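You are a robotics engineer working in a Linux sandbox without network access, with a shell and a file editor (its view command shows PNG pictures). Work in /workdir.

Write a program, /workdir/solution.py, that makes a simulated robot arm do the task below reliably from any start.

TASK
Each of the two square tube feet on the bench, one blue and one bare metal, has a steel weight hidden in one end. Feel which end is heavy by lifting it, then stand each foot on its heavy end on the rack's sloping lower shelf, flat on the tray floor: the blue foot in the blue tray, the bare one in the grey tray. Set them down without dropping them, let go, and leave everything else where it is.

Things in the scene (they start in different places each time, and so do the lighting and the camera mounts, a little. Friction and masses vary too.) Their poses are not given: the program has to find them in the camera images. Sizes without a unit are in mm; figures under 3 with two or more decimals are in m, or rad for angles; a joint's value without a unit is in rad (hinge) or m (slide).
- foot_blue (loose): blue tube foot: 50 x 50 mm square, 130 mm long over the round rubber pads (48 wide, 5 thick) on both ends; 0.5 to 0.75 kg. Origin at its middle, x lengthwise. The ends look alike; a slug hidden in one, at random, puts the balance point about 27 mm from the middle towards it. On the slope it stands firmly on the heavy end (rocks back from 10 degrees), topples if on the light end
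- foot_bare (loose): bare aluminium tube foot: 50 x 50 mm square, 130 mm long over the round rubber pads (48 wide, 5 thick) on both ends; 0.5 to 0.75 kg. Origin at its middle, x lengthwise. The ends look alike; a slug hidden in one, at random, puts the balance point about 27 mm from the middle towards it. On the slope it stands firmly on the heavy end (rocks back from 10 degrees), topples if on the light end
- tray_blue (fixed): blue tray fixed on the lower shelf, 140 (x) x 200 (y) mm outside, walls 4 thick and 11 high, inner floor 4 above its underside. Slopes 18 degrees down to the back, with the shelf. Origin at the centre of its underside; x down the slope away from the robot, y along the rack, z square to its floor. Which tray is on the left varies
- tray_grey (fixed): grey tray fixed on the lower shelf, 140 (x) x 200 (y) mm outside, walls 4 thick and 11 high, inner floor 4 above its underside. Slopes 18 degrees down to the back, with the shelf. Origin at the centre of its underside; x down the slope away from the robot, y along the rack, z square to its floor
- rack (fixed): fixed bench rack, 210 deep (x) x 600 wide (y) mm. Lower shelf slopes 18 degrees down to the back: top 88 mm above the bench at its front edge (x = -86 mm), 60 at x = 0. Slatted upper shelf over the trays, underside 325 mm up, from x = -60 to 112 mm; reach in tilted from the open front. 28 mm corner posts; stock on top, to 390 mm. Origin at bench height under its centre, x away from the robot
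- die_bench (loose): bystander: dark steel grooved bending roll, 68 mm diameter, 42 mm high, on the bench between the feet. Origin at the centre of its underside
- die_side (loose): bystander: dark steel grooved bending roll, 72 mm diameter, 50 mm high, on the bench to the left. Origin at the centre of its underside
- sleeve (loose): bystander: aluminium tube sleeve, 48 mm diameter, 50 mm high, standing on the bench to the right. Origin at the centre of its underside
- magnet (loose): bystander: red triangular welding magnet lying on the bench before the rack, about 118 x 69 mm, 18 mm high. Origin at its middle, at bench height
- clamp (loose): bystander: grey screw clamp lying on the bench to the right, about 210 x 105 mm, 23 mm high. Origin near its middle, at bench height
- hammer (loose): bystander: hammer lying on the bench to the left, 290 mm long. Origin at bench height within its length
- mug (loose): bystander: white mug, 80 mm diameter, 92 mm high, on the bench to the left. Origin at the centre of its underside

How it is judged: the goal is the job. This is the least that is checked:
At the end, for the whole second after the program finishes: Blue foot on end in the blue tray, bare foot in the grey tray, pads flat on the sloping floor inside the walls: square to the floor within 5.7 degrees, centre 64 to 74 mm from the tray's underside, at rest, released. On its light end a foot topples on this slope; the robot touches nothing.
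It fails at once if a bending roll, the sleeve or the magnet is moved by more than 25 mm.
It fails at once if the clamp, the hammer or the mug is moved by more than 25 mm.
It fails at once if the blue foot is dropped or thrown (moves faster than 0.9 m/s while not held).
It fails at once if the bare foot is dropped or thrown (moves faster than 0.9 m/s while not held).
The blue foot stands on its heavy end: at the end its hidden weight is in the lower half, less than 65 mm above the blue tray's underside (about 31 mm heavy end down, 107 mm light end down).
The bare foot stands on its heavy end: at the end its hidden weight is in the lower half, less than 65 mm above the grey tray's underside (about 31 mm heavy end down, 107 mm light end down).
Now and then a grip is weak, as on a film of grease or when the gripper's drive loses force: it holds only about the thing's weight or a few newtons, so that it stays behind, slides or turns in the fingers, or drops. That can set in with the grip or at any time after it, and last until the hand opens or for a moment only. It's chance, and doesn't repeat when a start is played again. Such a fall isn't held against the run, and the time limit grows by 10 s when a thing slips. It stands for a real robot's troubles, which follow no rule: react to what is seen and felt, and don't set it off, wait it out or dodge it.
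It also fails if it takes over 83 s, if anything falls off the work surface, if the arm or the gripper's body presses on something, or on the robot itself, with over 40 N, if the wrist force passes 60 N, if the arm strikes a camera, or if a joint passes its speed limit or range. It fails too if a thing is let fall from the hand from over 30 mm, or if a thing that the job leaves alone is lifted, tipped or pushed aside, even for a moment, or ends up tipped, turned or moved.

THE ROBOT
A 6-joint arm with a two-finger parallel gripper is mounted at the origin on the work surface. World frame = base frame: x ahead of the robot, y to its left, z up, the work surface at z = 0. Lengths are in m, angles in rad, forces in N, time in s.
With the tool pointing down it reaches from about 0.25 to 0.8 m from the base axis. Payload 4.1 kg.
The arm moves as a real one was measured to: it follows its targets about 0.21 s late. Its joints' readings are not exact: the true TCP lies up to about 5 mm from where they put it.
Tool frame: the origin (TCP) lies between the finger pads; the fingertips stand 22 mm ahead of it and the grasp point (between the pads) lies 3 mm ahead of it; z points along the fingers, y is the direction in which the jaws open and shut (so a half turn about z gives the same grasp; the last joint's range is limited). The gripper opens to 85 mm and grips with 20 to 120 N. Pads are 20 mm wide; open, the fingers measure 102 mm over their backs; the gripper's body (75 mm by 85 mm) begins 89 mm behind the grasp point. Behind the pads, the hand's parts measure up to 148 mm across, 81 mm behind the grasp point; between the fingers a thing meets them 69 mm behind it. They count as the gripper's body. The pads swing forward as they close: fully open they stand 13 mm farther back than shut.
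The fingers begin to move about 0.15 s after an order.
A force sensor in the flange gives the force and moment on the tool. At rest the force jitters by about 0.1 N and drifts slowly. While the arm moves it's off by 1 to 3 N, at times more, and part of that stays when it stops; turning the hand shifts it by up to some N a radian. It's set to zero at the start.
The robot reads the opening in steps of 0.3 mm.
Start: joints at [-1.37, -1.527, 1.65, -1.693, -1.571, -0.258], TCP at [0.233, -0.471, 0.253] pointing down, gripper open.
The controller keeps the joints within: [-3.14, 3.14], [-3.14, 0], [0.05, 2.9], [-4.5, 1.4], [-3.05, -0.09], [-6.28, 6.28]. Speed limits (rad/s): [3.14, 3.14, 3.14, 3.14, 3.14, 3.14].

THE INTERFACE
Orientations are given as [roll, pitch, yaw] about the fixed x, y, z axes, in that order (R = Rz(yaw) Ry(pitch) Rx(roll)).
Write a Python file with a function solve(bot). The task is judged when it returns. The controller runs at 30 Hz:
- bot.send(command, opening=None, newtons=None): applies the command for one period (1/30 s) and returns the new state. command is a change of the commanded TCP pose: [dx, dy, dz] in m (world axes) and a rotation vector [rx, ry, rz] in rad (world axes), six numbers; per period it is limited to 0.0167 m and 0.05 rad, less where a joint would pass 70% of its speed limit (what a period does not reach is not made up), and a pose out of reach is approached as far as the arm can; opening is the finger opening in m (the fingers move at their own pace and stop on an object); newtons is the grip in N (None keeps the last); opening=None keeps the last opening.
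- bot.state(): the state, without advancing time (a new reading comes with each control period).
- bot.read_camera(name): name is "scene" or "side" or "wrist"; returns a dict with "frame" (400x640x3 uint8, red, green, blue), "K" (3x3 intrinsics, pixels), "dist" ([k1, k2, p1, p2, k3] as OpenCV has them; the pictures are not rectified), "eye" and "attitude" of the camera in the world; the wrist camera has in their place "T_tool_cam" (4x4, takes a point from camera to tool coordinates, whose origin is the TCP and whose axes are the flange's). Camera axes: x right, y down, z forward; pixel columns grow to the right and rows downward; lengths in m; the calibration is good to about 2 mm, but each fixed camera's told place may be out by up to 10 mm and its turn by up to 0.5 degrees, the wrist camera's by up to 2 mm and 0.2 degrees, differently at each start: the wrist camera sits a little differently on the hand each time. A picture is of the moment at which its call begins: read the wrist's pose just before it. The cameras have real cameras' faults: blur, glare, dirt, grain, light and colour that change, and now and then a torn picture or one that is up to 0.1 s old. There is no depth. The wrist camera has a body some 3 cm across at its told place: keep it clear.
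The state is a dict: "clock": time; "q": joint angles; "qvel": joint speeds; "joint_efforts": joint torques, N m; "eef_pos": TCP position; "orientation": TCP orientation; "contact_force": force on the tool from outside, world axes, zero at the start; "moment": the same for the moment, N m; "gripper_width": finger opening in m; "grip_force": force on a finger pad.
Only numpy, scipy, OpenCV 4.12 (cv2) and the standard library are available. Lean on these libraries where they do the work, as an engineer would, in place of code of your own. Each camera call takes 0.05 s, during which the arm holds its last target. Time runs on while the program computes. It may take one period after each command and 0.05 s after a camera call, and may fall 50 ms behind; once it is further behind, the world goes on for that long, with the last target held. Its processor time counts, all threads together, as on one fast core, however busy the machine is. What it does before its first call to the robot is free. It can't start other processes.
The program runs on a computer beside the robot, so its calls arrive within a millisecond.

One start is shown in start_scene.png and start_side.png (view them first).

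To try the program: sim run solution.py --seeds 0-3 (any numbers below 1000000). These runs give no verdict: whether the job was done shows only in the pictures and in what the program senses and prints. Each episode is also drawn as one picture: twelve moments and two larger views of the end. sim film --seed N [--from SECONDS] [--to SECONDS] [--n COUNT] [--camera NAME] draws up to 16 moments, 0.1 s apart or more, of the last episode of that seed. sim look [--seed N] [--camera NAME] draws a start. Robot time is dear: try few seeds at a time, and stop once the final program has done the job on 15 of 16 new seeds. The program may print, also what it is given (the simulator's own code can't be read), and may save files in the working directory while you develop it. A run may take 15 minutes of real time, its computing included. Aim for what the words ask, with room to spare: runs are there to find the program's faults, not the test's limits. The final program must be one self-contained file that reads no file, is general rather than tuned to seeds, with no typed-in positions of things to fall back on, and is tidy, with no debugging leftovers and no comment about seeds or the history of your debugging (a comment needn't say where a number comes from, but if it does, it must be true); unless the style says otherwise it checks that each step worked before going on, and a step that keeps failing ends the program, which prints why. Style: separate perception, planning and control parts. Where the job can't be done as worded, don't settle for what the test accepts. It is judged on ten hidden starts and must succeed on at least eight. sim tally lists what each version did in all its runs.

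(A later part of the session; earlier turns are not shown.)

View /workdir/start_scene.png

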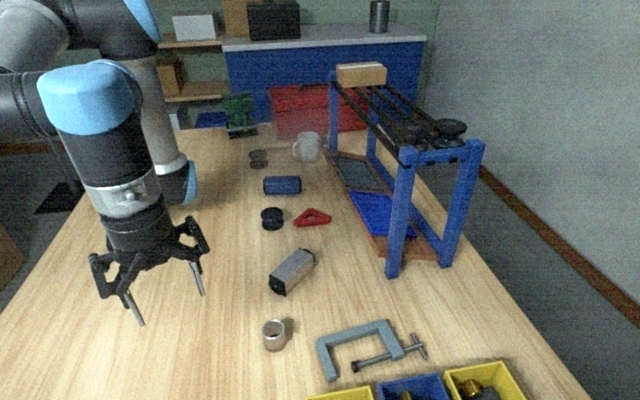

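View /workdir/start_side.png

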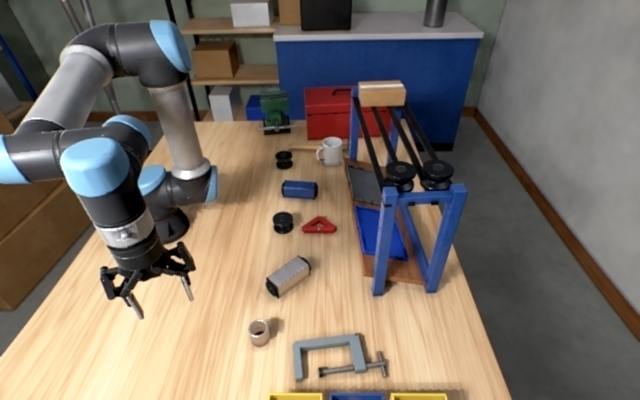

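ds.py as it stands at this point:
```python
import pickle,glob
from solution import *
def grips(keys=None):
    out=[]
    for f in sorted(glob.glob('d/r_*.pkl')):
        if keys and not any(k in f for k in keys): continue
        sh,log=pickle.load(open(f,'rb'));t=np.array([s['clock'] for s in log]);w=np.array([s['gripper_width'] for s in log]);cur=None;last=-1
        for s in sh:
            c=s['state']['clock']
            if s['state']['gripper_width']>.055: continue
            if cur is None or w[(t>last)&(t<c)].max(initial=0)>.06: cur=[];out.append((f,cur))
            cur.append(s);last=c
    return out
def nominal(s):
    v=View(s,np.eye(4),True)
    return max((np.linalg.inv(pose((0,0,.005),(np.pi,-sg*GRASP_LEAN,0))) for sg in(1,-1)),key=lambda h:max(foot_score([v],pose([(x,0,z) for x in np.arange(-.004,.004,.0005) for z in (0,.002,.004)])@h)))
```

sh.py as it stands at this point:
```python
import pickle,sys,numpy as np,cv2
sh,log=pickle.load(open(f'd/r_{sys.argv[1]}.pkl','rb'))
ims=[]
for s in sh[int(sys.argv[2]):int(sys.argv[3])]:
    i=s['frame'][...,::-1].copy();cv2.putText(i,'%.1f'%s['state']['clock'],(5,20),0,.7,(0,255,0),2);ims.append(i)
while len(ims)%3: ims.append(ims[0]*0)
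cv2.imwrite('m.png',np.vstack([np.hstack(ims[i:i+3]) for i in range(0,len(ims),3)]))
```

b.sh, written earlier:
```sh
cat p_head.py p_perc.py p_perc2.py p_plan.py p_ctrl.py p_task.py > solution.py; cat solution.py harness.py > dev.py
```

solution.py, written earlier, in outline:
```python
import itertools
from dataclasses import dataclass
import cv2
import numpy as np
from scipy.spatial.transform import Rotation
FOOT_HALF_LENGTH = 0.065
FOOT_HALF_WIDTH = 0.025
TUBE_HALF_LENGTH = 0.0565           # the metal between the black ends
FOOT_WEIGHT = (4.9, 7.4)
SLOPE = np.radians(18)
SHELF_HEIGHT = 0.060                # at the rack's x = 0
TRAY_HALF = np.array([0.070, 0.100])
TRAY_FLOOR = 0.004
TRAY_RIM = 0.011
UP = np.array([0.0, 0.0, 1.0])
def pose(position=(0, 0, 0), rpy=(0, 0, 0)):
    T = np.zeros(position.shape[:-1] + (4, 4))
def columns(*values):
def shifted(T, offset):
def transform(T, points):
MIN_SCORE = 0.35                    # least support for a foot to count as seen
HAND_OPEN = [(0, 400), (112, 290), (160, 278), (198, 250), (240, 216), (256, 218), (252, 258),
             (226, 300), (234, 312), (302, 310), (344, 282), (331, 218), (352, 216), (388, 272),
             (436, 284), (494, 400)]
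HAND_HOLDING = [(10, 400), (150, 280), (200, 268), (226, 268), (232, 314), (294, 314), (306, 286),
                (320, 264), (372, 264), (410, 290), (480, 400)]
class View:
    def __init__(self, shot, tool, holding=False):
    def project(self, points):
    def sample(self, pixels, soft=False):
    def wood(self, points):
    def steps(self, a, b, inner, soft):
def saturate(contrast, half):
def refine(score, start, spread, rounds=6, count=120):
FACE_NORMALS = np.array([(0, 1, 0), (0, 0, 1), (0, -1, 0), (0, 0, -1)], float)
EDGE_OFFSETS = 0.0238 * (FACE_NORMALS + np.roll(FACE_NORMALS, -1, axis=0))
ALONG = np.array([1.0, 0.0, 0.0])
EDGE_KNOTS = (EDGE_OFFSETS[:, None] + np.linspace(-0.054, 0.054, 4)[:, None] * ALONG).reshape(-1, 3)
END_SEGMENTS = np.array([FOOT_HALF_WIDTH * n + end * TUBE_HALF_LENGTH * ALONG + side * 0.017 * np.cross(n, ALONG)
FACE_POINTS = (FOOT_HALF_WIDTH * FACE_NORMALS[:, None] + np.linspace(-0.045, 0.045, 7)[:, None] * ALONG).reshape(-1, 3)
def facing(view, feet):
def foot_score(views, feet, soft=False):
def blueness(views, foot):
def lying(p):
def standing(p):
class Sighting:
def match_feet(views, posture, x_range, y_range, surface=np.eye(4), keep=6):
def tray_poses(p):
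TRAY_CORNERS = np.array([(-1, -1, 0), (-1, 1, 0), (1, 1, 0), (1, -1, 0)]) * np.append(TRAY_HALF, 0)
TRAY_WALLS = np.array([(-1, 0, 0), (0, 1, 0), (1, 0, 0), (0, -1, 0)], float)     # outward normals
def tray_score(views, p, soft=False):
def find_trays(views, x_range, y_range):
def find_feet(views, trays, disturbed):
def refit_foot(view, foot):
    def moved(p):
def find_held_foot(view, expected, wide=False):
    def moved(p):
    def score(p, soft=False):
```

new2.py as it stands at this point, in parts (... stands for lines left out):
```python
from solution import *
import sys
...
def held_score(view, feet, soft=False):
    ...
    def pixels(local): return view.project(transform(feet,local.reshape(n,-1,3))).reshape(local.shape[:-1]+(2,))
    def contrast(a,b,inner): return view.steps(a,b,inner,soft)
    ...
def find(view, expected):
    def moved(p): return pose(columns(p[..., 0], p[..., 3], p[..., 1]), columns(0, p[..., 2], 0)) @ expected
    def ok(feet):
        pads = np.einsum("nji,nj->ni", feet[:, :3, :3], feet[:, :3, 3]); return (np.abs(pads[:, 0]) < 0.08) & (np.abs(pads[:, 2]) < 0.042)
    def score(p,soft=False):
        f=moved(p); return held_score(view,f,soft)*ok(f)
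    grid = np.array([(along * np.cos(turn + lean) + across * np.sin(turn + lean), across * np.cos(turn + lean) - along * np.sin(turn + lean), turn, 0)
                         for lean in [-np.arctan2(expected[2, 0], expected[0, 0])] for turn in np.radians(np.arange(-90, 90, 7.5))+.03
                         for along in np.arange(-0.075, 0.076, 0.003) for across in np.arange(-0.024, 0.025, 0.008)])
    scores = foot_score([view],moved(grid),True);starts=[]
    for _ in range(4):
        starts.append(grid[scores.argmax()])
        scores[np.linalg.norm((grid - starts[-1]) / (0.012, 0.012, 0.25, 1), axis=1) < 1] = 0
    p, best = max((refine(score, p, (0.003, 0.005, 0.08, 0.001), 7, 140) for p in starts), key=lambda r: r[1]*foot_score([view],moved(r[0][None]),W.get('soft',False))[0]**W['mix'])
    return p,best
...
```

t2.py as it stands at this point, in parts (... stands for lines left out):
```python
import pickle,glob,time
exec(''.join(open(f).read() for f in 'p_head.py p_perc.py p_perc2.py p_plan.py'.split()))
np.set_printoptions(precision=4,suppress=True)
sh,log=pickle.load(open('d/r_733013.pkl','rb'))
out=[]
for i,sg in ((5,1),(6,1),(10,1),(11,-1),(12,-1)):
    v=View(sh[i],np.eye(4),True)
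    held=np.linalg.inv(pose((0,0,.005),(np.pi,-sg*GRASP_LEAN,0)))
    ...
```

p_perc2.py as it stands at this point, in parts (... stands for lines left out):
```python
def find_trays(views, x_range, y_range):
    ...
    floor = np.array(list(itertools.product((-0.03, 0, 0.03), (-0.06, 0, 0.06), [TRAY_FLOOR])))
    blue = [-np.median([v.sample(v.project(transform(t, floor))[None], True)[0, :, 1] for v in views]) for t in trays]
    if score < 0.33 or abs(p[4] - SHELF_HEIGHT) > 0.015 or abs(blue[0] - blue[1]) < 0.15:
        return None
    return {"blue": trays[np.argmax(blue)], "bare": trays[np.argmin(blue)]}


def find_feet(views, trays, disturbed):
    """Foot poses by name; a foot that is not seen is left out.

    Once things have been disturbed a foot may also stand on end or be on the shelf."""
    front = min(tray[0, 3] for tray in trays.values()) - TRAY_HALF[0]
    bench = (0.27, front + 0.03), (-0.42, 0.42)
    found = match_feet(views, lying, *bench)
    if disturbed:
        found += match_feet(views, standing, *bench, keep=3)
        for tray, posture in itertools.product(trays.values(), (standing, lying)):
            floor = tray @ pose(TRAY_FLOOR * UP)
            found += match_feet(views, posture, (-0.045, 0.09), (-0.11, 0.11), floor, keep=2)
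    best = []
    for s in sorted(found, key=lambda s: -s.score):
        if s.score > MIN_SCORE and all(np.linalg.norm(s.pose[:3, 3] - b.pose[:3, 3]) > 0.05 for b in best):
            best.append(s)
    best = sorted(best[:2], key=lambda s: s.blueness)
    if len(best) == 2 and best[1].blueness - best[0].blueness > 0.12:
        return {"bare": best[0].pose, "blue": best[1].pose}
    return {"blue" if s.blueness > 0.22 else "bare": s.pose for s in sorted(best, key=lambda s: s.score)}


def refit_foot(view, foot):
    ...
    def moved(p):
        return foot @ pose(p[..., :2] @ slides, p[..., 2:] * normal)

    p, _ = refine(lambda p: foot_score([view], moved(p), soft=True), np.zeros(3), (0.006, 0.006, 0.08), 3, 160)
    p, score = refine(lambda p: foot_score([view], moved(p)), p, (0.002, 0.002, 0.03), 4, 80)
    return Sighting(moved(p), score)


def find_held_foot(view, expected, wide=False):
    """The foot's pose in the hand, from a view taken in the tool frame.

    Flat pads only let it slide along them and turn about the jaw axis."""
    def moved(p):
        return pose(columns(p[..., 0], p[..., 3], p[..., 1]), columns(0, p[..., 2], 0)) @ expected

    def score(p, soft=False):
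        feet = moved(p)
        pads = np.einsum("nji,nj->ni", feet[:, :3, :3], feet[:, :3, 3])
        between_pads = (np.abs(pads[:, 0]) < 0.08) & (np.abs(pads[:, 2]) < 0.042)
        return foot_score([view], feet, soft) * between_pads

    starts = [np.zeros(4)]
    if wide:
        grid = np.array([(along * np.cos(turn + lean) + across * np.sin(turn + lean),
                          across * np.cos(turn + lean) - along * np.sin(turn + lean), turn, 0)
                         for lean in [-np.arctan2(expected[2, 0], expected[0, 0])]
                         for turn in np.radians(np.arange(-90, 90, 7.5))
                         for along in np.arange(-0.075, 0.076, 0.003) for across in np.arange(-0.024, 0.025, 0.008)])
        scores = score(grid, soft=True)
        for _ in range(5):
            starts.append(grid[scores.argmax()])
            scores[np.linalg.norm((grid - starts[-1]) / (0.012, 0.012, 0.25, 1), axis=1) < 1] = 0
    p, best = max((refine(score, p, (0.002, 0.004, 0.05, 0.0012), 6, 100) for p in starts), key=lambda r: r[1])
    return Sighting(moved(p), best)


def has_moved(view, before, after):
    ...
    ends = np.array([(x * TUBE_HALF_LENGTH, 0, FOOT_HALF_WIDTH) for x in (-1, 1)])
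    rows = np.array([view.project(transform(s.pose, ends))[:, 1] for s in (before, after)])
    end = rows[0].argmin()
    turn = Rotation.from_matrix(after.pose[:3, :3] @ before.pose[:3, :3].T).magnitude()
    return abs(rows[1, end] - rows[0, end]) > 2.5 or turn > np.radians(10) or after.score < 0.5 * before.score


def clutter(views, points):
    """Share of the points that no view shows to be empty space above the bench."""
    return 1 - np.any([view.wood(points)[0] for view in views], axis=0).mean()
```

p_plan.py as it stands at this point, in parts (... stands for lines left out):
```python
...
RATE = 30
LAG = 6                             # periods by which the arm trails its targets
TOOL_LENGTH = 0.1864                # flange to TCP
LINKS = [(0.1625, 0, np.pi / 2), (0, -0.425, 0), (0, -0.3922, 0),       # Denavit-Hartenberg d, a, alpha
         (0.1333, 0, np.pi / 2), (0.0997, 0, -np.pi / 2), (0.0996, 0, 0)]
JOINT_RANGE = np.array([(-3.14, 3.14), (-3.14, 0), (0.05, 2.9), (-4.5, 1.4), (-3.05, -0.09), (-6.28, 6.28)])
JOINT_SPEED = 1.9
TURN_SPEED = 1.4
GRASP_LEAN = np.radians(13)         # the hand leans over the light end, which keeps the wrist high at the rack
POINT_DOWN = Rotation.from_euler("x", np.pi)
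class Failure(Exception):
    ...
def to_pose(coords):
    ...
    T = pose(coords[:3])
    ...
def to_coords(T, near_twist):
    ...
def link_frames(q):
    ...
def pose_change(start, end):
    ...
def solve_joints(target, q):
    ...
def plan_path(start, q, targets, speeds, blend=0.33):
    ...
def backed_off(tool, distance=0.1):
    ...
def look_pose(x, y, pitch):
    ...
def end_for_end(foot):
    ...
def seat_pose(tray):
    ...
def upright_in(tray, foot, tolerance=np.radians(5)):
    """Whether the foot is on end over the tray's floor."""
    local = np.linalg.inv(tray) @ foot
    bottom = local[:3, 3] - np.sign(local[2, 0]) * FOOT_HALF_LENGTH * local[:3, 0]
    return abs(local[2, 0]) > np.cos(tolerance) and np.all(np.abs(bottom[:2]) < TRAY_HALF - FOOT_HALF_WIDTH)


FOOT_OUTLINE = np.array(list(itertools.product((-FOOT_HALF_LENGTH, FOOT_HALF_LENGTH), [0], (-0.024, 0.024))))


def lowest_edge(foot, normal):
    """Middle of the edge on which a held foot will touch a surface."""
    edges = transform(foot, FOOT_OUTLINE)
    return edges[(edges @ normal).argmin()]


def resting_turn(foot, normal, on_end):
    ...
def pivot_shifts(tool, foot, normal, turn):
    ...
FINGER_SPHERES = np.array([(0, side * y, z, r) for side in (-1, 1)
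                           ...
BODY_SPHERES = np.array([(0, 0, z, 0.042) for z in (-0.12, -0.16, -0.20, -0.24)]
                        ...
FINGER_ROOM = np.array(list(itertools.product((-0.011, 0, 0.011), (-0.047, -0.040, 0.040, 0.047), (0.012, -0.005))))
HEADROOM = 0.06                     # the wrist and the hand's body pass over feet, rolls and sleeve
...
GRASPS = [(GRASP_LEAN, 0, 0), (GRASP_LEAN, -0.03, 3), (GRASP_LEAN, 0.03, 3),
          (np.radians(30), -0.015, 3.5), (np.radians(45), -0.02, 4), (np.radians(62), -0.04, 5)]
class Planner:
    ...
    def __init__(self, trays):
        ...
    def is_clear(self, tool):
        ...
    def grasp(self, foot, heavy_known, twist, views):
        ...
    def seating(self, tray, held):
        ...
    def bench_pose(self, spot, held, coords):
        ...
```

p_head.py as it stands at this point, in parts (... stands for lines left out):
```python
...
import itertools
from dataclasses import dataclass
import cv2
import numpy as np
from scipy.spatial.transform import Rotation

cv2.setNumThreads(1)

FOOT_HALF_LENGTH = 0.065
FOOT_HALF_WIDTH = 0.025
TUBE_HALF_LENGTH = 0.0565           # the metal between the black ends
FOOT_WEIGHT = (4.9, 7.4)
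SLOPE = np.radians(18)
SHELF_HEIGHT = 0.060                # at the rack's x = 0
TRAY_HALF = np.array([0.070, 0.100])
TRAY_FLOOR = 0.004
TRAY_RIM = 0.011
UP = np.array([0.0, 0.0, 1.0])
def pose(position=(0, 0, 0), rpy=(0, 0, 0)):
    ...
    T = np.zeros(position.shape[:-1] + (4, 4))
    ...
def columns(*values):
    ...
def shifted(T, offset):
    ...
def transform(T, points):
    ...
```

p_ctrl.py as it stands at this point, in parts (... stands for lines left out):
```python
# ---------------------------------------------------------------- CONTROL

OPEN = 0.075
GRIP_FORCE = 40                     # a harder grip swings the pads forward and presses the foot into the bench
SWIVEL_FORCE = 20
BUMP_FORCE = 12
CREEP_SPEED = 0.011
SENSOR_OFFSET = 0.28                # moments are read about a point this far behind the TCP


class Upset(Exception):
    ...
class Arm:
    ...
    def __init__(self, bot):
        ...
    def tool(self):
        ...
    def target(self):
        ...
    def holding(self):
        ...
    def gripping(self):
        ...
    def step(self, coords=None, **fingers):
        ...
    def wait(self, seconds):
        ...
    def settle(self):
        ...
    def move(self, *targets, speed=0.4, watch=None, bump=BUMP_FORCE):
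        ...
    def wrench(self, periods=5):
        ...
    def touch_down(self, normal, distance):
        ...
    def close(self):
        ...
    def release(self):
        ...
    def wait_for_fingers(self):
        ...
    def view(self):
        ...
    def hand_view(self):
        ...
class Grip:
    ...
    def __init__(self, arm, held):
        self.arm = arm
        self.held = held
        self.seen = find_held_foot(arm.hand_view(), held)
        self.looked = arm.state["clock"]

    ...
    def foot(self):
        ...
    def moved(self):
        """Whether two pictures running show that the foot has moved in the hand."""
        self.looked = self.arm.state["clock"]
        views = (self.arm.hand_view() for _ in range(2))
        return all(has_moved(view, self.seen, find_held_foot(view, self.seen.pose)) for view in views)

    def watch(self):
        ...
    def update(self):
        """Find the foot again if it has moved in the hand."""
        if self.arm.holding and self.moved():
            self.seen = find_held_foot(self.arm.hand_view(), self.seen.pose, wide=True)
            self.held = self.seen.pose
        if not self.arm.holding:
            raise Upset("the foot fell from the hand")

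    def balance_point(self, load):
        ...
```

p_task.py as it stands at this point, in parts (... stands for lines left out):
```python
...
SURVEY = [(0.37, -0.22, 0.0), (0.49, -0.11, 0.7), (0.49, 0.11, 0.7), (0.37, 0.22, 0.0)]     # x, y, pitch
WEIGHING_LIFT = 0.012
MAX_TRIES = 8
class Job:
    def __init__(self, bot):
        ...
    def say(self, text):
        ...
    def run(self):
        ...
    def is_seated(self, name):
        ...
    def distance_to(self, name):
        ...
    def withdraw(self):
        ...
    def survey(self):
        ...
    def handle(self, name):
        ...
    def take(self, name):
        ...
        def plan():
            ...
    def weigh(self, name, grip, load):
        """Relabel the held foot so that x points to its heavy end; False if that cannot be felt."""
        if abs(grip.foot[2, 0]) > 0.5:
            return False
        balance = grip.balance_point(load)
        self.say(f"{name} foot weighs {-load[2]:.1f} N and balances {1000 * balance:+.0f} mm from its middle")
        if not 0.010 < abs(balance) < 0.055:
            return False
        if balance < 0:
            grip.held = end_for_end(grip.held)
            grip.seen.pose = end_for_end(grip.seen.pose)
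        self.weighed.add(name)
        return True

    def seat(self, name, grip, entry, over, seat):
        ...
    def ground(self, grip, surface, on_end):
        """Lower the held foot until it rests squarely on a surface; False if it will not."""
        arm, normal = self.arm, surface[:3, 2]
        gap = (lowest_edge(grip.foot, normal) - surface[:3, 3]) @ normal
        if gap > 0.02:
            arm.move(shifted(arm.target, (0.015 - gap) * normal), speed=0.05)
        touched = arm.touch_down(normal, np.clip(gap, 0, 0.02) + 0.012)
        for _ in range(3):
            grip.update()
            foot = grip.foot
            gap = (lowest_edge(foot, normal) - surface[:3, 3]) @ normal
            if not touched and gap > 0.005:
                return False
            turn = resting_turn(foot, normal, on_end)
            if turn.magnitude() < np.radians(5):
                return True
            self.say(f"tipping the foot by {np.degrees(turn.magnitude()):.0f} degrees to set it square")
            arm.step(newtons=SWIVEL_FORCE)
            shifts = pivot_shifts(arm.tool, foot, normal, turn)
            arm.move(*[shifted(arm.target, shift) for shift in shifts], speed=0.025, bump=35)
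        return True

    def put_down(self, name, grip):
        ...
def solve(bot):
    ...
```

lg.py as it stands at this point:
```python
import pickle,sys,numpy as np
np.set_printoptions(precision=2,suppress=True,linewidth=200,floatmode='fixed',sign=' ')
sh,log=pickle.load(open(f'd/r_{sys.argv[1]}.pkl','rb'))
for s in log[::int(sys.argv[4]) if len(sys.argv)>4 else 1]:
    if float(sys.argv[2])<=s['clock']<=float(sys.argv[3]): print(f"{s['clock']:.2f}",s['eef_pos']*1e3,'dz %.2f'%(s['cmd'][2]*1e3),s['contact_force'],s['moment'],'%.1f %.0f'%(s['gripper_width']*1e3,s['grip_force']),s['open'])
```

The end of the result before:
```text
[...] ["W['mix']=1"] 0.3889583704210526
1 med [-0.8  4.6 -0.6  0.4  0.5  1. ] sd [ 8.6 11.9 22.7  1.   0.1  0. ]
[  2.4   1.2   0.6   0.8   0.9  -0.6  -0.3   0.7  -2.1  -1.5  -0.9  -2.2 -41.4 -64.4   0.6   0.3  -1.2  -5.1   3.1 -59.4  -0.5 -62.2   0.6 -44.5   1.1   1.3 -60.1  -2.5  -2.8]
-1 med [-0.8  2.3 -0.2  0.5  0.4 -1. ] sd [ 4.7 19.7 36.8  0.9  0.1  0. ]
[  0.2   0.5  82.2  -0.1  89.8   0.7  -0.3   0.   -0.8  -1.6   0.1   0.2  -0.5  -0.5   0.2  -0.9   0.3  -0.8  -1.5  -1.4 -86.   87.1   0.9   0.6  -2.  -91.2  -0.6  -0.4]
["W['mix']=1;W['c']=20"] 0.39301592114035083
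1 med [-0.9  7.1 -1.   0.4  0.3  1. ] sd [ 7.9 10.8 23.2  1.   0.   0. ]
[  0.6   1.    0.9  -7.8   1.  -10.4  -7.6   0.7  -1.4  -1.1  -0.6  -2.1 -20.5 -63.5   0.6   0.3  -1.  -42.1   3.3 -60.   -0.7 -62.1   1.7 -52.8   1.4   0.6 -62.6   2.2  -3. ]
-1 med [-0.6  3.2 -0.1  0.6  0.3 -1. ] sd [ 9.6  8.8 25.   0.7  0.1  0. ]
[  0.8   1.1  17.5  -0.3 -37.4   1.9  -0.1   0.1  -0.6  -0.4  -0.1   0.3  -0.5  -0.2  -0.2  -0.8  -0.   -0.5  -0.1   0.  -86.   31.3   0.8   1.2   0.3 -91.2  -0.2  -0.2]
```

```bash
cd /workdir; python3 - <<'E'
s=open('new2.py').read()
s=s.replace("scores = foot_score([view],moved(grid),True);starts=[]","scores = score(grid,W.get('cs',True));starts=[]").replace("for _ in range(4):","for _ in range(W.get('n',5)):")
s=s.replace("R.append(","tb=refine(lambda p:held_score(v,pose(columns(p[..., 0], p[..., 3], p[..., 1]), columns(0, p[..., 2], 0)) @ h),np.zeros(4),(.002,.003,.03,.001),7,140)[1]\n            if abs(p[2])>.1: print(f,'%.1f'%s['state']['clock'],p.round(3),round(b,3),round(tb,3))\n            R.append(")
open('new2.py','w').write(s)
E
export OMP_NUM_THREADS=1 OPENBLAS_NUM_THREADS=1; for a in "W['c']=20" "W['c']=8" "W['c']=20;W['cs']=False" "W['c']=8;W['cs']=False;W['n']=8"; do python3 new2.py "$a" > "o_$a.txt" & done; wait; cat o_*.txt; rm o_*.txt
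```

```text
d/r_1086820.pkl 33.5 [ 0.032 -0.056  1.23   0.   ] 0.184 0.167
d/r_1123916.pkl 48.6 [-0.001 -0.002 -0.12   0.001] 0.295 0.294
d/r_1123916.pkl 49.2 [-0.001 -0.002 -0.114  0.001] 0.309 0.307
d/r_1123916.pkl 62.6 [ 7.00e-03 -7.50e-02  1.46e+00  1.00e-03] 0.228 0.201
d/r_1123916.pkl 63.9 [-0.001  0.017  0.138 -0.   ] 0.268 0.256
d/r_874368.pkl 28.2 [ 0.004  0.012 -0.187 -0.   ] 0.252 0.266
["W['c']=20"] 0.7857409504736842
1 med [-0.9  4.8 -0.2  0.4  0.3  1. ] sd [ 1.9 15.  15.7  0.8  0.   0. ]
[  0.6   1.2   0.5   1.1   1.   -0.3  -0.4  -0.3  -1.5  -1.7  -0.8  -6.9  -6.5   0.1  -0.2  -0.9  83.6   7.9  -1.8  -0.6  -0.6   3.7   0.9   0.1   1.4   1.3 -10.7   2.1  -1.6]
-1 med [-0.7  3.  -0.   0.6  0.3 -1. ] sd [ 6.1 11.1 13.1  0.6  0.   0. ]
[ 0.8  0.9  0.8 -0.2 -0.3  0.1  0.1 70.5 -0.6  0.2  0.1  0.2 -0.4 -0.3 -0.2 -0.3  0.3 -1.  -0.4 -0.1  0.   0.7  0.9 -0.2 -0.1  0.2 -0.4 -0.3]
d/r_1086820.pkl 33.5 [ 0.032 -0.057  1.231  0.   ] 0.183 0.167
d/r_1123916.pkl 48.6 [-0.001 -0.002 -0.116  0.001] 0.295 0.294
d/r_1123916.pkl 49.2 [-0.001 -0.002 -0.115  0.001] 0.308 0.307
d/r_1123916.pkl 62.6 [-0.001  0.016  0.144  0.   ] 0.2 0.201
d/r_1123916.pkl 63.9 [-0.001  0.017  0.138  0.   ] 0.27 0.256
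["W['c']=20;W['cs']=False"] 0.8329116022280701
1 med [-0.9  4.8 -0.   0.3  0.3  1. ] sd [0.8 4.  3.  0.8 0.  0. ]
[ 0.6  1.2  0.5  1.1  1.1 -0.5 -0.4  0.1 -1.9 -1.7 -0.8 -6.7 -6.6  0.1 -0.2 -0.9  8.2  7.9 -1.7 -0.6 -0.6  3.7  0.9 -0.   1.3  1.5  1.4 -2.  -1.3]
-1 med [-0.8  2.9 -0.   0.6  0.3 -1. ] sd [ 6.2 11.2 13.1  0.6  0.   0. ]
[ 0.8  1.1  0.8 -0.2 -0.3  0.1 -0.1 70.5 -0.6  0.2  0.1  0.1 -0.4 -0.3 -0.2 -0.3 -0.  -1.  -0.4 -0.1  0.   0.7  0.9 -0.4 -0.   0.1 -0.4 -0.1]
d/r_1086820.pkl 33.5 [ 0.032 -0.056  1.231  0.   ] 0.242 0.227
d/r_1123916.pkl 48.6 [-0.001 -0.002 -0.132  0.001] 0.422 0.421
d/r_1123916.pkl 49.2 [-0.001 -0.003 -0.121  0.001] 0.442 0.44
d/r_1123916.pkl 62.6 [ 7.000e-03 -7.400e-02  1.457e+00  1.000e-03] 0.312 0.286
["W['c']=8"] 0.7835675266842106
1 med [-0.9  3.7 -0.3  0.3  0.4  1. ] sd [ 1.6 14.8 15.6  0.8  0.   0. ]
[ 0.5  1.4  0.4  0.8  0.9 -0.5 -0.3 -0.1 -4.4 -1.7 -5.4 -7.6 -7.  -0.2 -0.8 -0.9 83.5  4.5 -2.8 -1.  -0.4 -2.   1.1  0.2  1.   1.1  1.5 -2.3 -1.3]
-1 med [-0.7  2.4  0.   0.8  0.4 -1. ] sd [ 6.1 11.1 13.1  0.6  0.1  0. ]
[ 0.4  0.3  0.7 -0.3 -0.3  0.1 -0.3 70.5 -0.4  0.1  0.1  0.  -0.5 -0.4 -0.2 -0.3  0.2 -0.5 -0.1  0.   0.   0.8  0.7 -0.3  0.1  0.1 -0.7 -0.3]
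d/r_1086820.pkl 33.5 [ 0.032 -0.057  1.231  0.   ] 0.242 0.227
d/r_1123916.pkl 48.6 [-0.001 -0.002 -0.125  0.001] 0.422 0.421
d/r_1123916.pkl 49.2 [-0.001 -0.002 -0.119  0.001] 0.442 0.44
d/r_1123916.pkl 62.6 [ 7.000e-03 -7.400e-02  1.457e+00  1.000e-03] 0.311 0.286
["W['c']=8;W['cs']=False;W['n']=8"] 1.0218145626666668
1 med [-1.   3.8 -0.3  0.3  0.4  1. ] sd [ 1.6 14.7 15.6  0.8  0.   0. ]
[ 0.5  1.5  0.4  0.8  0.9 -0.5 -0.3 -0.2 -4.4 -1.7 -5.1 -7.2 -6.8 -0.2 -0.8 -0.9 83.5  4.4 -3.  -1.1 -0.4 -1.9  1.1  0.1  1.2  1.1  1.5 -2.2 -1.3]
-1 med [-0.7  2.4  0.   0.5  0.4 -1. ] sd [ 6.2 11.2 13.1  0.6  0.1  0. ]
[ 0.4  0.3  0.7 -0.5 -0.6  0.1 -0.3 70.5 -0.8  0.   0.1  0.1 -0.5 -0.4 -0.2 -0.3  0.2 -1.  -0.1  0.   0.   0.8  0.7 -0.3  0.1  0.1 -0.7 -0.4]
```

```bash
cd /workdir; python3 - <<'E'
s=open('p_perc2.py').read()
a=s.index("def find_held_foot");b=s.index("def clutter")
s=s[:a]+'''RIM_ANGLES = np.linspace(0, 2 * np.pi, 17)
PAD_RIM = PAD_RADIUS * columns(0, np.cos(RIM_ANGLES), np.sin(RIM_ANGLES))


def held_score(view, feet, soft=False):
    """Support for each pose of a foot seen close up, where rounded edges, caps and pads can be told apart."""
    n = len(feet)
    eye = np.einsum("nji,nj->ni", feet[:, :3, :3], view.eye - feet[:, :3, 3])
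    centre = view.project(feet[:, :3, 3])
    faces = facing(view, feet)
    flat = 0.021                    # half width of a face between its rounded edges
    axes = flat * (FACE_NORMALS + np.roll(FACE_NORMALS, -1, axis=0))
    outward = np.cross(eye[:, None] - axes, ALONG)
    outward *= np.sign((outward * axes).sum(-1, keepdims=True)) / np.linalg.norm(outward, axis=-1, keepdims=True)
    outline = ((faces > 0) != np.roll(faces > 0, -1, axis=1))[..., None]
    front = FACE_NORMALS[faces.argmax(1)][:, None]
    borders = 0.0245 * front + flat * np.array([[-1], [1]]) * np.cross(front, ALONG)
    stations = np.linspace(-0.054, 0.054, 5)[:, None] * ALONG

    def differs(step):
        return saturate(np.linalg.norm(step * np.float32([0.7, 1, 1]), axis=-1), 0.2)

    def darker(step):
        return saturate(-step[..., 0], 0.3)

    def lighter(step):
        return saturate(step[..., 0] + np.abs(step[..., 1]), 0.3)

    # (polylines in the foot's frame, what their inner side should look like, weight)
    features = [((axes + 0.0035 * outward)[:, :, None] + stations, differs, outline),
                (borders[:, :, None] + stations, differs, 0.5)]
    for end in (-1, 1):
        rim_outline = (eye @ (PAD_RIM[1:] + PAD_RIM[:-1]).T / 2 > PAD_RADIUS ** 2) != (end * eye[:, :1] > FOOT_HALF_LENGTH)
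        cap = end * np.array([[0.0568], [0.0597]]) * ALONG
        features += [((borders + end * TUBE_HALF_LENGTH * ALONG)[:, None], lighter, 2),
                     (np.tile(PAD_RIM + end * FOOT_HALF_LENGTH * ALONG, (n, 1, 1, 1)), darker, 0.7 * rim_outline[:, None]),
                     ((axes + 0.004 * outward)[:, :, None] + cap, darker, 2 * outline)]
    support, weight = 0, 20
    for lines, look, share in features:
        pixels = view.project(transform(feet, lines.reshape(n, -1, 3))).reshape(lines.shape[:-1] + (2,))
        step, seen = view.steps(pixels[:, :, :-1], pixels[:, :, 1:], centre[:, None, None], soft)
        support = support + (look(step) * seen * share).sum((1, 2))
        weight = weight + (seen * share).sum((1, 2))
    return support / weight


def find_held_foot(view, before):
    """The pose in the hand of a foot that has slipped, from a view taken in the tool frame.

    Flat pads only let it turn about the jaw axis and slide, as far as the palm."""
    def moved(p):
        return pose(columns(0, p[..., 3], 0), columns(0, p[..., 2], 0)) @ centred @ pose(columns(p[..., 0], 0, p[..., 1]))

    def possible(feet):
        return transform(feet, FOOT_OUTLINE)[..., 2].min(1) > -0.078

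    def score(p):
        feet = moved(p)
        return held_score(view, feet) * possible(feet)

    centred = shifted(before, -before[:3, 3])
    grid = np.array(list(itertools.product(np.arange(-0.072, 0.073, 0.003), np.arange(-0.032, 0.033, 0.008),
                                           np.radians(np.arange(-90, 90, 7.5)), [0])))
    grid = grid[possible(moved(grid))]
    scores = held_score(view, moved(grid), soft=True)
    fits = []
    for _ in range(6):
        start = grid[scores.argmax()]
        scores[np.linalg.norm((grid - start) / (0.010, 0.012, 0.2, 1), axis=1) < 1] = 0
        fits.append(refine(score, start, (0.003, 0.005, 0.08, 0.001), 7, 120))
    return moved(max(fits, key=lambda fit: fit[1])[0])


class EndMark:
    """The edges of the held foot's visible black end, remembered to notice any slip."""
    REACH = 16                      # pixel rows searched each way

    def __init__(self, view, held):
        cap = np.array(list(itertools.product((0.055, 0.060), (-0.025, 0.025), (-0.025, 0.025))))
        end = np.vstack([PAD_RIM + FOOT_HALF_LENGTH * ALONG, cap])
        pixels = min((view.project(transform(held, end * (side, 1, 1))) for side in (-1, 1)), key=lambda p: p[:, 1].mean())
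        mask = np.zeros(view.sharp.shape[:2], np.uint8)
        cv2.fillConvexPoly(mask, cv2.convexHull(pixels.round().astype(np.int32)), 1)
        mask = cv2.dilate(mask, np.ones((7, 5), np.uint8))
        x, y, w, h = cv2.boundingRect(mask)
        self.template = (self.edges(view) * mask[..., None])[y:y + h, x:x + w]
        self.window = np.s_[y - self.REACH:y + h + self.REACH, x - 2:x + w + 2]

    @staticmethod
    def edges(view):
        gradient = np.dstack([cv2.Sobel(view.sharp[..., 0], cv2.CV_32F, *order, scale=1 / 8) for order in ((1, 0), (0, 1))])
        return gradient / (np.linalg.norm(gradient, axis=2, keepdims=True) + 0.06)

    def in_place(self, view):
        match = cv2.matchTemplate(self.edges(view)[self.window], self.template, cv2.TM_CCORR).max(1)
        return abs(match.argmax() - self.REACH) <= 1 and match.max() > 0.15 * np.square(self.template).sum()


'''+s[b:]
open('p_perc2.py','w').write(s)
s=open('p_plan.py').read()
l="FOOT_OUTLINE = np.array(list(itertools.product((-FOOT_HALF_LENGTH, FOOT_HALF_LENGTH), [0], (-0.024, 0.024))))\n\n\n"
assert l in s
open('p_plan.py','w').write(s.replace(l,''))
s=open('p_head.py').read()
s=s.replace("FOOT_WEIGHT =","PAD_RADIUS = 0.024\nFOOT_OUTLINE = np.array([(x, 0, z) for x in (-FOOT_HALF_LENGTH, FOOT_HALF_LENGTH) for z in (-PAD_RADIUS, PAD_RADIUS)])\nFOOT_WEIGHT =")
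open('p_head.py','w').write(s)
s=open('p_ctrl.py').read()
s=s.replace("self.seen = find_held_foot(arm.hand_view(), held)","self.mark = EndMark(arm.hand_view(), held)")
s=s.replace('''        views = (self.arm.hand_view() for _ in range(2))
        return all(has_moved(view, self.seen, find_held_foot(view, self.seen.pose)) for view in views)
''','''        return not any(self.mark.in_place(self.arm.hand_view()) for _ in range(2))
''')
s=s.replace('''            self.seen = find_held_foot(self.arm.hand_view(), self.seen.pose, wide=True)
            self.held = self.seen.pose
''','''            view = self.arm.hand_view()
            self.held = find_held_foot(view, self.held)
            self.mark = EndMark(view, self.held)
''')
open('p_ctrl.py','w').write(s)
s=open('p_task.py').read()
s=s.replace("            grip.seen.pose = end_for_end(grip.seen.pose)\n","").replace("turn.magnitude() < np.radians(5)","turn.magnitude() < np.radians(6)")
open('p_task.py','w').write(s)
E
sh b.sh; cat > t4.py <<'E'
from ds import *
import time,sys
np.set_printoptions(precision=1,suppress=True,linewidth=200)
R=[];t=time.process_time()
for f,g in grips(sys.argv[1:]):
    h=nominal(g[0]);m=EndMark(View(g[0],np.eye(4),True),h);o=''
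    for s in g[::2]:
        v=View(s,np.eye(4),True);c=pose_change(h,find_held_foot(v,h));R.append(c);o+=' | %d %.0f %.0f %.1f'%(m.in_place(v),c[0]*1e3,c[2]*1e3,np.degrees(c[4]))
    print(f[4:-4],'%.1f'%g[0]['state']['clock'],o)
print((time.process_time()-t)/len(R))
E
OPENBLAS_NUM_THREADS=1 python3 t4.py; python3 sh.py 874368 -6 100
```

View /workdir/m.png

```text
1085187 10.0  | 1 -6 16 0.1
1086820 9.4  | 1 -1 4 0.5
1086820 14.4  | 1 -0 3 1.0 | 1 -0 3 1.1 | 1 -1 4 0.8 | 1 -1 1 -0.3 | 1 -1 1 -0.3
1086820 25.7  | 1 -1 5 1.2
1086820 30.7  | 1 -1 2 0.1 | 1 -0 -0 0.1 | 1 40 49 74.3 | 1 -1 -0 -0.6
1123916 9.8  | 1 -1 6 0.9
1123916 14.8  | 1 -1 4 0.0 | 1 -1 4 0.3 | 1 -2 6 0.2 | 1 -1 3 -0.4 | 1 -1 4 -0.5
1123916 26.7  | 1 -1 4 1.0 | 1 -1 4 0.8 | 1 -1 9 -0.3 | 1 -1 8 -0.5 | 1 -1 2 -0.0
1123916 40.5  | 1 -2 7 -2.0
1123916 46.4  | 1 -2 7 -1.6 | 1 -2 6 -0.5 | 1 -2 -2 -6.1 | 1 -1 -2 -6.8 | 1 -2 5 -0.1
1123916 59.9  | 1 -1 7 -0.6 | 1 -2 7 -0.9 | 1 27 53 -83.1 | 1 37 54 -80.1
712461 10.1  | 1 -2 8 -1.7
712461 15.1  | 1 -1 5 -0.4 | 1 -1 5 -0.2 | 1 -1 3 0.7 | 1 -1 1 -0.3
712461 25.6  | 1 -1 4 -1.1
712461 30.6  | 1 -1 4 -0.0 | 1 -1 4 -0.1 | 1 -1 4 -0.2 | 1 -1 4 0.4
733013 10.6  | 1 -1 5 0.1 | 1 -1 9 3.6
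733013 22.7  | 1 0 5 1.0
733013 27.4  | 1 0 2 0.8 | 1 0 1 -0.3
874368 9.8  | 1 -1 4 -0.1
874368 14.8  | 1 -0 2 0.3 | 1 -1 3 0.1 | 1 -1 -0 -0.9 | 1 -1 -1 -0.3
874368 25.5  | 1 1 3 1.0 | 1 1 3 1.1 | 1 3 11 -11.0 | 1 38 49 -79.3 | 1 1 4 -1.7 | 1 0 4 -1.3 | 1 0 4 -1.2 | 0 -2 4 -5.6 | 0 30 54 -81.6
0.740086450967742
```

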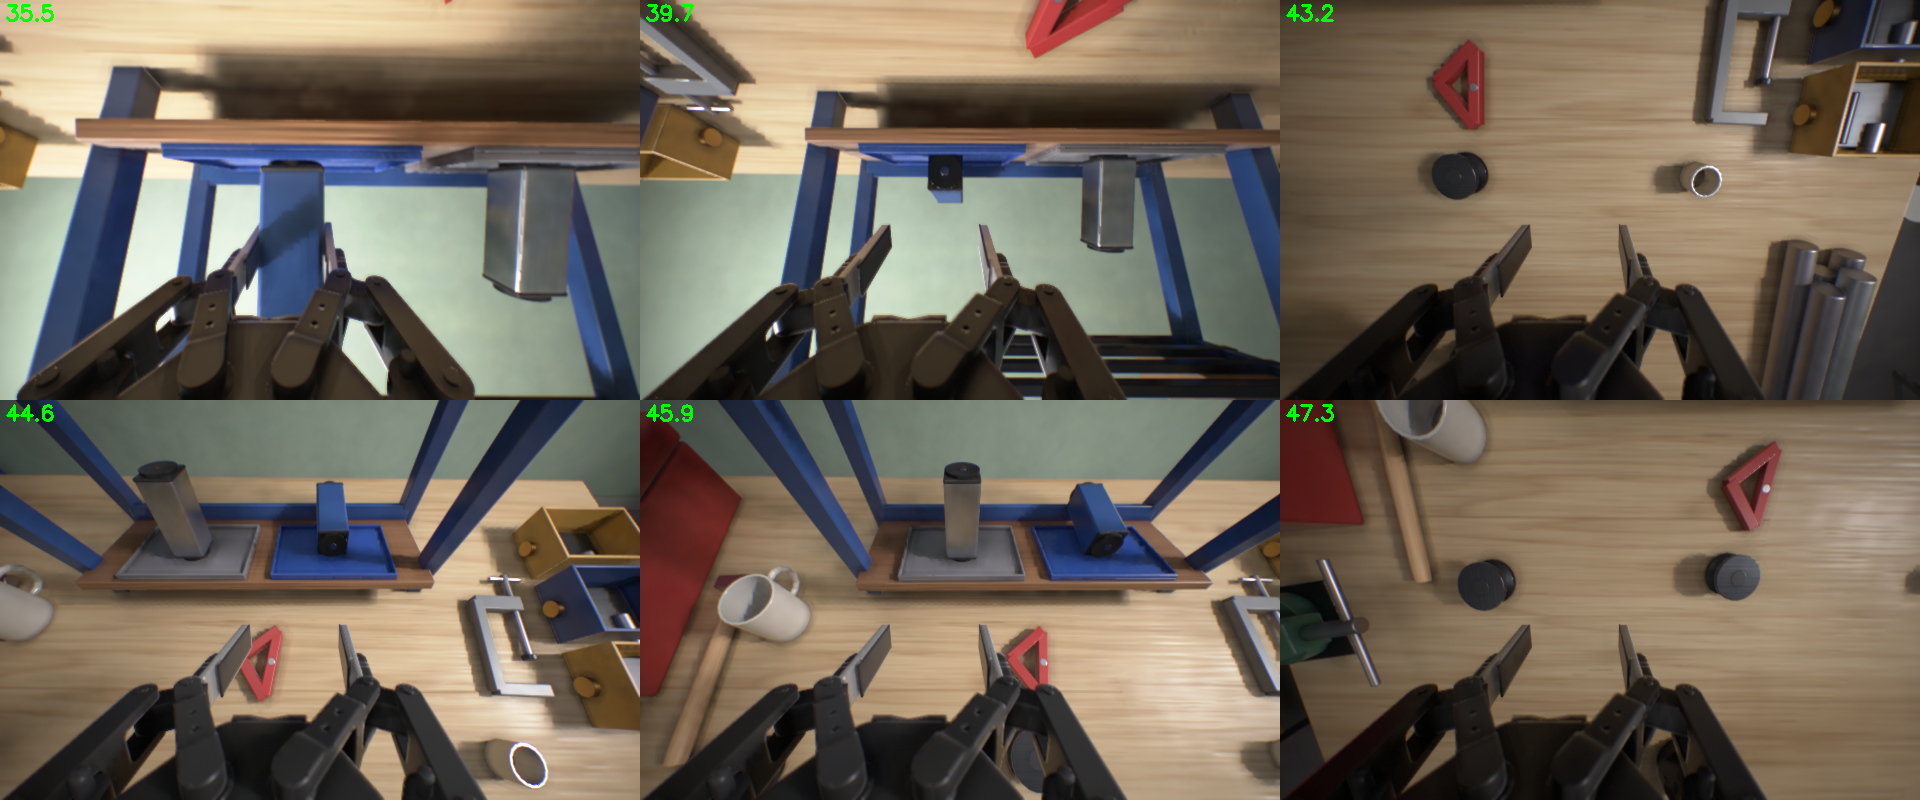

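```bash
cd /workdir; python3 - <<'E'
s=open('p_perc2.py').read()
s=s.replace('''    def possible(feet):
        return transform(feet, FOOT_OUTLINE)[..., 2].min(1) > -0.078

    def score(p):
        feet = moved(p)
        return held_score(view, feet) * possible(feet)
''','''    def possible(p):
        return (np.abs(p[:, 1]) < 0.027) & (transform(moved(p), FOOT_OUTLINE)[..., 2].min(1) > -0.078)

    def score(p):
        return held_score(view, moved(p)) * possible(p) * (1 - 200 * np.square(p[:, 1]))
''').replace("np.arange(-0.032, 0.033, 0.008)","np.arange(-0.024, 0.025, 0.008)").replace("grid[possible(moved(grid))]","grid[possible(grid)]")
s=s.replace("Flat pads only let it turn about the jaw axis and slide, as far as the palm.","Flat pads only let it turn about the jaw axis and slide, as far as the palm;\n    poses that leave it barely between the pads count for less.")
s=s.replace('''        for tray, posture in itertools.product(trays.values(), (standing, lying)):
            floor = tray @ pose(TRAY_FLOOR * UP)
            found += match_feet(views, posture, (-0.045, 0.09), (-0.11, 0.11), floor, keep=2)
''','''        for tray in trays.values():
            floor = tray @ pose(TRAY_FLOOR * UP)
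            propped = floor @ pose(rpy=(0, -SLOPE, 0))         # toppled, with its top on the shelf's back rail
            found += match_feet(views, standing, (-0.045, 0.05), (-0.08, 0.08), floor, keep=2)
            for surface in (floor, propped):
                found += [free_fit(views, s.pose) for s in match_feet(views, lying, (-0.04, 0.1), (-0.1, 0.1), surface, keep=1)]
''')
s=s.replace('''def find_feet(''','''def free_fit(views, foot):
    """Refine a foot's pose without assuming what it rests on."""
    def moved(p):
        return foot @ pose(p[..., :3], p[..., 3:])

    p, _ = refine(lambda p: foot_score(views, moved(p), soft=True), np.zeros(6), [0.007] * 3 + [0.1] * 3, 5, 240)
    p, score = refine(lambda p: foot_score(views, moved(p)), p, [0.003] * 3 + [0.05] * 3, 7, 160)
    return Sighting(moved(p), score, blueness(views, moved(p)))


def find_feet(''')
open('p_perc2.py','w').write(s)
s=open('p_ctrl.py').read()
s=s.replace("        self.held = held\n","        self.held = held\n        self.slipped = False\n").replace("            self.mark = EndMark(view, self.held)\n","            self.mark = EndMark(view, self.held)\n            self.slipped = True\n")
s=s.replace("SWIVEL_FORCE = 20","SWIVEL_FORCE = 22                   # light enough for the foot to yield in the pads")
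open('p_ctrl.py','w').write(s)
s=open('p_task.py').read()
s=s.replace('''        if gap > 0.02:
            arm.move(shifted(arm.target, (0.015 - gap) * normal), speed=0.05)
''','''        if grip.slipped:
            arm.step(newtons=SWIVEL_FORCE)
        if gap > 0.02:
            arm.move(shifted(arm.target, (0.015 - gap) * normal), speed=0.05 if grip.slipped else 0.12)
''')
open('p_task.py','w').write(s)
E
sh b.sh; cat > t5.py <<'E'
import pickle,sys,time
from solution import *
import solution
np.set_printoptions(precision=3,suppress=True)
def V(s): return View(s,pose(s['state']['eef_pos'],s['state']['orientation']))
sh,_=pickle.load(open(f'd/r_{sys.argv[1]}.pkl','rb'))
tr=find_trays([V(s) for s in sh[1:3]],(.6,.85),(-.14,.14));P=Planner(tr)
i=[k for k,s in enumerate(sh) if s['state']['clock']>float(sys.argv[2])][0];S=sh[i:i+4];w=[V(s) for s in S]
t=time.process_time();ft=find_feet(w,tr,True);print(time.process_time()-t)
ims=[s['frame'][...,::-1].copy() for s in S]
for n,f in ft.items():
    print(n,f[:3,3],'axis',f[:3,0],foot_score(w,f[None]),blueness(w,f))
    for im,v in zip(ims,w):
        for e in v.project(transform(f,EDGE_KNOTS)).reshape(4,4,2): cv2.line(im,tuple(e[0].round().astype(int)),tuple(e[3].round().astype(int)),(0,255,0))
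    try:
        tool,fr=P.grasp(f,False,0,w);h=np.linalg.inv(tool)@fr;print(' grasp',tool[:3,3],tool[:3,2],h[:3,3],np.degrees(np.arcsin(h[2,0])));r=P.bench_pose((.45,-.22),h,to_coords(tool,0));print(' rest',r[:3,3],r[:3,2],to_coords(r,0)[5],to_coords(tool,0)[5])
    except Failure as e: print(e)
cv2.imwrite('m.png',np.vstack([np.hstack(ims[:2]),np.hstack(ims[2:])]))
E
export OPENBLAS_NUM_THREADS=1; python3 t5.py 874368 42; python3 t4.py 1086820 1123916 874368;  sim run dev.py --seeds 6-11
```

View /workdir/m.png

```text
3.583860646
bare [ 0.786 -0.225  0.081] axis [-0.14   0.981  0.134] [0.514] -0.14346803725315668
the foot lies where the hand cannot get at it
blue [ 0.684 -0.24   0.103] axis [ 0.225  0.948 -0.224] [0.515] 0.16035395316120474
the foot lies where the hand cannot get at it
1086820 9.4  | 1 -1 3 0.5
1086820 14.4  | 1 -0 2 1.2 | 1 -1 3 1.1 | 1 -1 4 0.7 | 1 -1 0 -0.4 | 1 -1 1 -0.3
1086820 25.7  | 1 -0 4 1.7
1086820 30.7  | 1 -0 2 0.1 | 1 -0 -1 -0.2 | 1 1 65 64.3 | 1 -1 -0 -0.7
1123916 9.8  | 1 -1 4 -0.2
1123916 14.8  | 1 -1 4 0.3 | 1 -1 4 0.2 | 1 -2 6 -0.0 | 1 -1 3 -0.4 | 1 -1 3 -0.5
1123916 26.7  | 1 -1 3 0.6 | 1 -1 3 0.6 | 1 -1 7 -0.7 | 1 -1 5 -0.9 | 1 -1 1 -0.2
1123916 40.5  | 1 -2 -2 -4.8
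1123916 46.4  | 1 -2 -3 -5.5 | 1 -2 -3 -5.2 | 1 -2 -2 -7.0 | 1 -1 -3 -6.5 | 1 -2 4 0.5
1123916 59.9  | 1 -1 1 -1.2 | 1 -1 1 -1.0 | 1 8 6 10.6 | 1 -2 6 -1.6
874368 9.8  | 1 -1 3 0.1
874368 14.8  | 1 -1 2 0.2 | 1 -1 2 0.2 | 1 -1 0 -0.7 | 1 -1 -2 -0.4
874368 25.5  | 1 1 2 0.5 | 1 1 2 1.0 | 1 3 10 -11.1 | 1 0 2 -2.3 | 1 1 4 -1.7 | 1 0 3 -2.0 | 1 0 2 -2.2 | 0 -2 3 -6.0 | 0 -6 3 -10.2
0.6338672091956522
seed 6: stopped at 83.00 s: out of time (83.0 s, 4.09 s of it while the program computed)
  peaks (forces smoothed over 0.04 s; joint_speed as a share of its limit): {'wrist_N': 32.68, 'joint_speed': 0.62}
  printed:
    [  5.6 s] bare foot seen at [ 0.418 -0.197  0.025]
    [  5.6 s] blue foot seen at [0.458 0.251 0.025]
    [ 10.5 s] blue foot weighs 6.0 N and balances -25 mm from its middle
    [ 15.5 s] blue foot weighs 5.6 N and balances +29 mm from its middle
    [ 21.6 s] blue foot stands in its tray
    [ 26.3 s] bare foot weighs 6.8 N and balances +16 mm from its middle
    [ 31.1 s] tipping the foot by 14 degrees to set it square
    [ 33.9 s] tipping the foot by 11 degrees to set it square
    [ 39.1 s] bare foot: it is not seen standing in its tray
    [ 47.9 s] bare foot seen at [ 0.77  -0.149  0.083]
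    [ 47.9 s] blue foot seen at [0.775 0.013 0.094]
    [ 54.9 s] bare foot slipped as it was lifted
    [ 60.9 s] bare foot slipped as it was lifted
    [ 69.1 s] bare foot weighs 6.2 N and balances -22 mm from its middle
    [ 75.3 s] bare foot put down on the bench
    [ 81.0 s] bare foot weighs 6.5 N and balances +27 mm from its middle
    log 1146909
seed 7: ran (37.1 s, 0.63 s of it while the program computed)
  peaks (forces smoothed over 0.04 s; joint_speed as a share of its limit): {'wrist_N': 27.03, 'joint_speed': 0.57}
  printed:
    [  5.6 s] bare foot seen at [ 0.445 -0.216  0.025]
    [  5.6 s] blue foot seen at [0.433 0.222 0.025]
    [ 10.2 s] blue foot weighs 6.3 N and balances +26 mm from its middle
    [ 17.5 s] blue foot stands in its tray
    [ 22.4 s] bare foot weighs 5.9 N and balances -27 mm from its middle
    [ 27.4 s] bare foot weighs 5.4 N and balances +31 mm from its middle
    [ 35.8 s] bare foot stands in its tray
    [ 35.8 s] both feet stand on their heavy ends in their trays
    log 932240
seed 8: stopped at 83.00 s: out of time (83.0 s, 8.46 s of it while the program computed)
  peaks (forces smoothed over 0.04 s; joint_speed as a share of its limit): {'wrist_N': 14.9, 'joint_speed': 0.62}
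  printed:
    [  5.5 s] bare foot seen at [ 0.436 -0.219  0.025]
    [  5.5 s] blue foot seen at [0.421 0.251 0.025]
    [ 10.9 s] blue foot weighs 6.8 N and balances +29 mm from its middle
    [ 13.3 s] blue foot: the foot moved in the fingers
    [ 20.9 s] blue foot put down on the bench
    [ 25.9 s] blue foot weighs 7.0 N and balances +24 mm from its middle
    [ 29.9 s] tipping the foot by 89 degrees to set it square
    [ 34.5 s] tipping the foot by 85 degrees to set it square
    [ 38.5 s] tipping the foot by 85 degrees to set it square
    [ 44.1 s] blue foot: it is not seen standing in its tray
    [ 51.6 s] bare foot seen at [ 0.436 -0.218  0.025]
    [ 58.5 s] bare foot weighs 6.4 N and balances +20 mm from its middle
    [ 65.5 s] bare foot stands in its tray
    [ 72.7 s] bare foot seen at [ 0.71  -0.076  0.13 ]
    [ 79.3 s] bare foot seen at [0.793 0.27  0.067]
    [ 79.3 s] blue foot seen at [ 0.71  -0.076  0.13 ]
    log 1079315
seed 9: ran (39.11 s, 0.46 s of it while the program computed)
  peaks (forces smoothed over 0.04 s; joint_speed as a share of its limit): {'wrist_N': 18.92, 'joint_speed': 0.57}
  printed:
    [  5.5 s] bare foot seen at [ 0.443 -0.246  0.025]
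    [  5.5 s] blue foot seen at [0.454 0.264 0.025]
    [ 10.5 s] blue foot weighs 6.8 N and balances -28 mm from its middle
    [ 15.4 s] blue foot weighs 6.5 N and balances +31 mm from its middle
    [ 21.7 s] blue foot stands in its tray
    [ 26.5 s] bare foot weighs 5.5 N and balances -25 mm from its middle
    [ 31.4 s] bare foot weighs 5.6 N and balances +25 mm from its middle
    [ 37.8 s] bare foot stands in its tray
    [ 37.8 s] both feet stand on their heavy ends in their trays
    log 1065415
seed 10: ran (30.2 s, 0.9 s of it while the program computed)
  peaks (forces smoothed over 0.04 s; joint_speed as a share of its limit): {'wrist_N': 12.78, 'joint_speed': 0.57}
  printed:
    [  5.6 s] bare foot seen at [ 0.444 -0.257  0.025]
    [  5.6 s] blue foot seen at [0.447 0.251 0.025]
    [ 10.6 s] blue foot weighs 7.5 N and balances +20 mm from its middle
    [ 17.6 s] blue foot stands in its tray
    [ 22.6 s] bare foot weighs 6.3 N and balances +21 mm from its middle
    [ 28.9 s] bare foot stands in its tray
    [ 28.9 s] both feet stand on their heavy ends in their trays
    log 1105167
seed 11: ran (50.77 s, 1.48 s of it while the program computed)
  peaks (forces smoothed over 0.04 s; joint_speed as a share of its limit): {'wrist_N': 24.12, 'joint_speed': 0.6}
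  printed:
    [  5.6 s] bare foot seen at [ 0.431 -0.2    0.025]
    [  5.6 s] blue foot seen at [0.424 0.187 0.025]
    [ 11.0 s] blue foot weighs 6.0 N and balances +18 mm from its middle
    [ 18.0 s] blue foot stands in its tray
    [ 22.8 s] bare foot weighs 7.1 N and balances -27 mm from its middle
    [ 27.8 s] bare foot weighs 7.0 N and balances +20 mm from its middle
    [ 31.3 s] bare foot: the foot moved in the fingers
    [ 38.6 s] bare foot put down on the bench
    [ 43.6 s] bare foot weighs 6.9 N and balances +22 mm from its middle
    [ 49.4 s] bare foot stands in its tray
    [ 49.4 s] both feet stand on their heavy ends in their trays
    log 1190457
seed 6 drawn, picture: /workdir/pics/film_20_6.png
seed 7 drawn, picture: /workdir/pics/film_20_7.png
seed 8 drawn, picture: /workdir/pics/film_20_8.png
seed 9 drawn, picture: /workdir/pics/film_20_9.png
seed 10 drawn, picture: /workdir/pics/film_20_10.png
seed 11 drawn, picture: /workdir/pics/film_20_11.png
6 run
```

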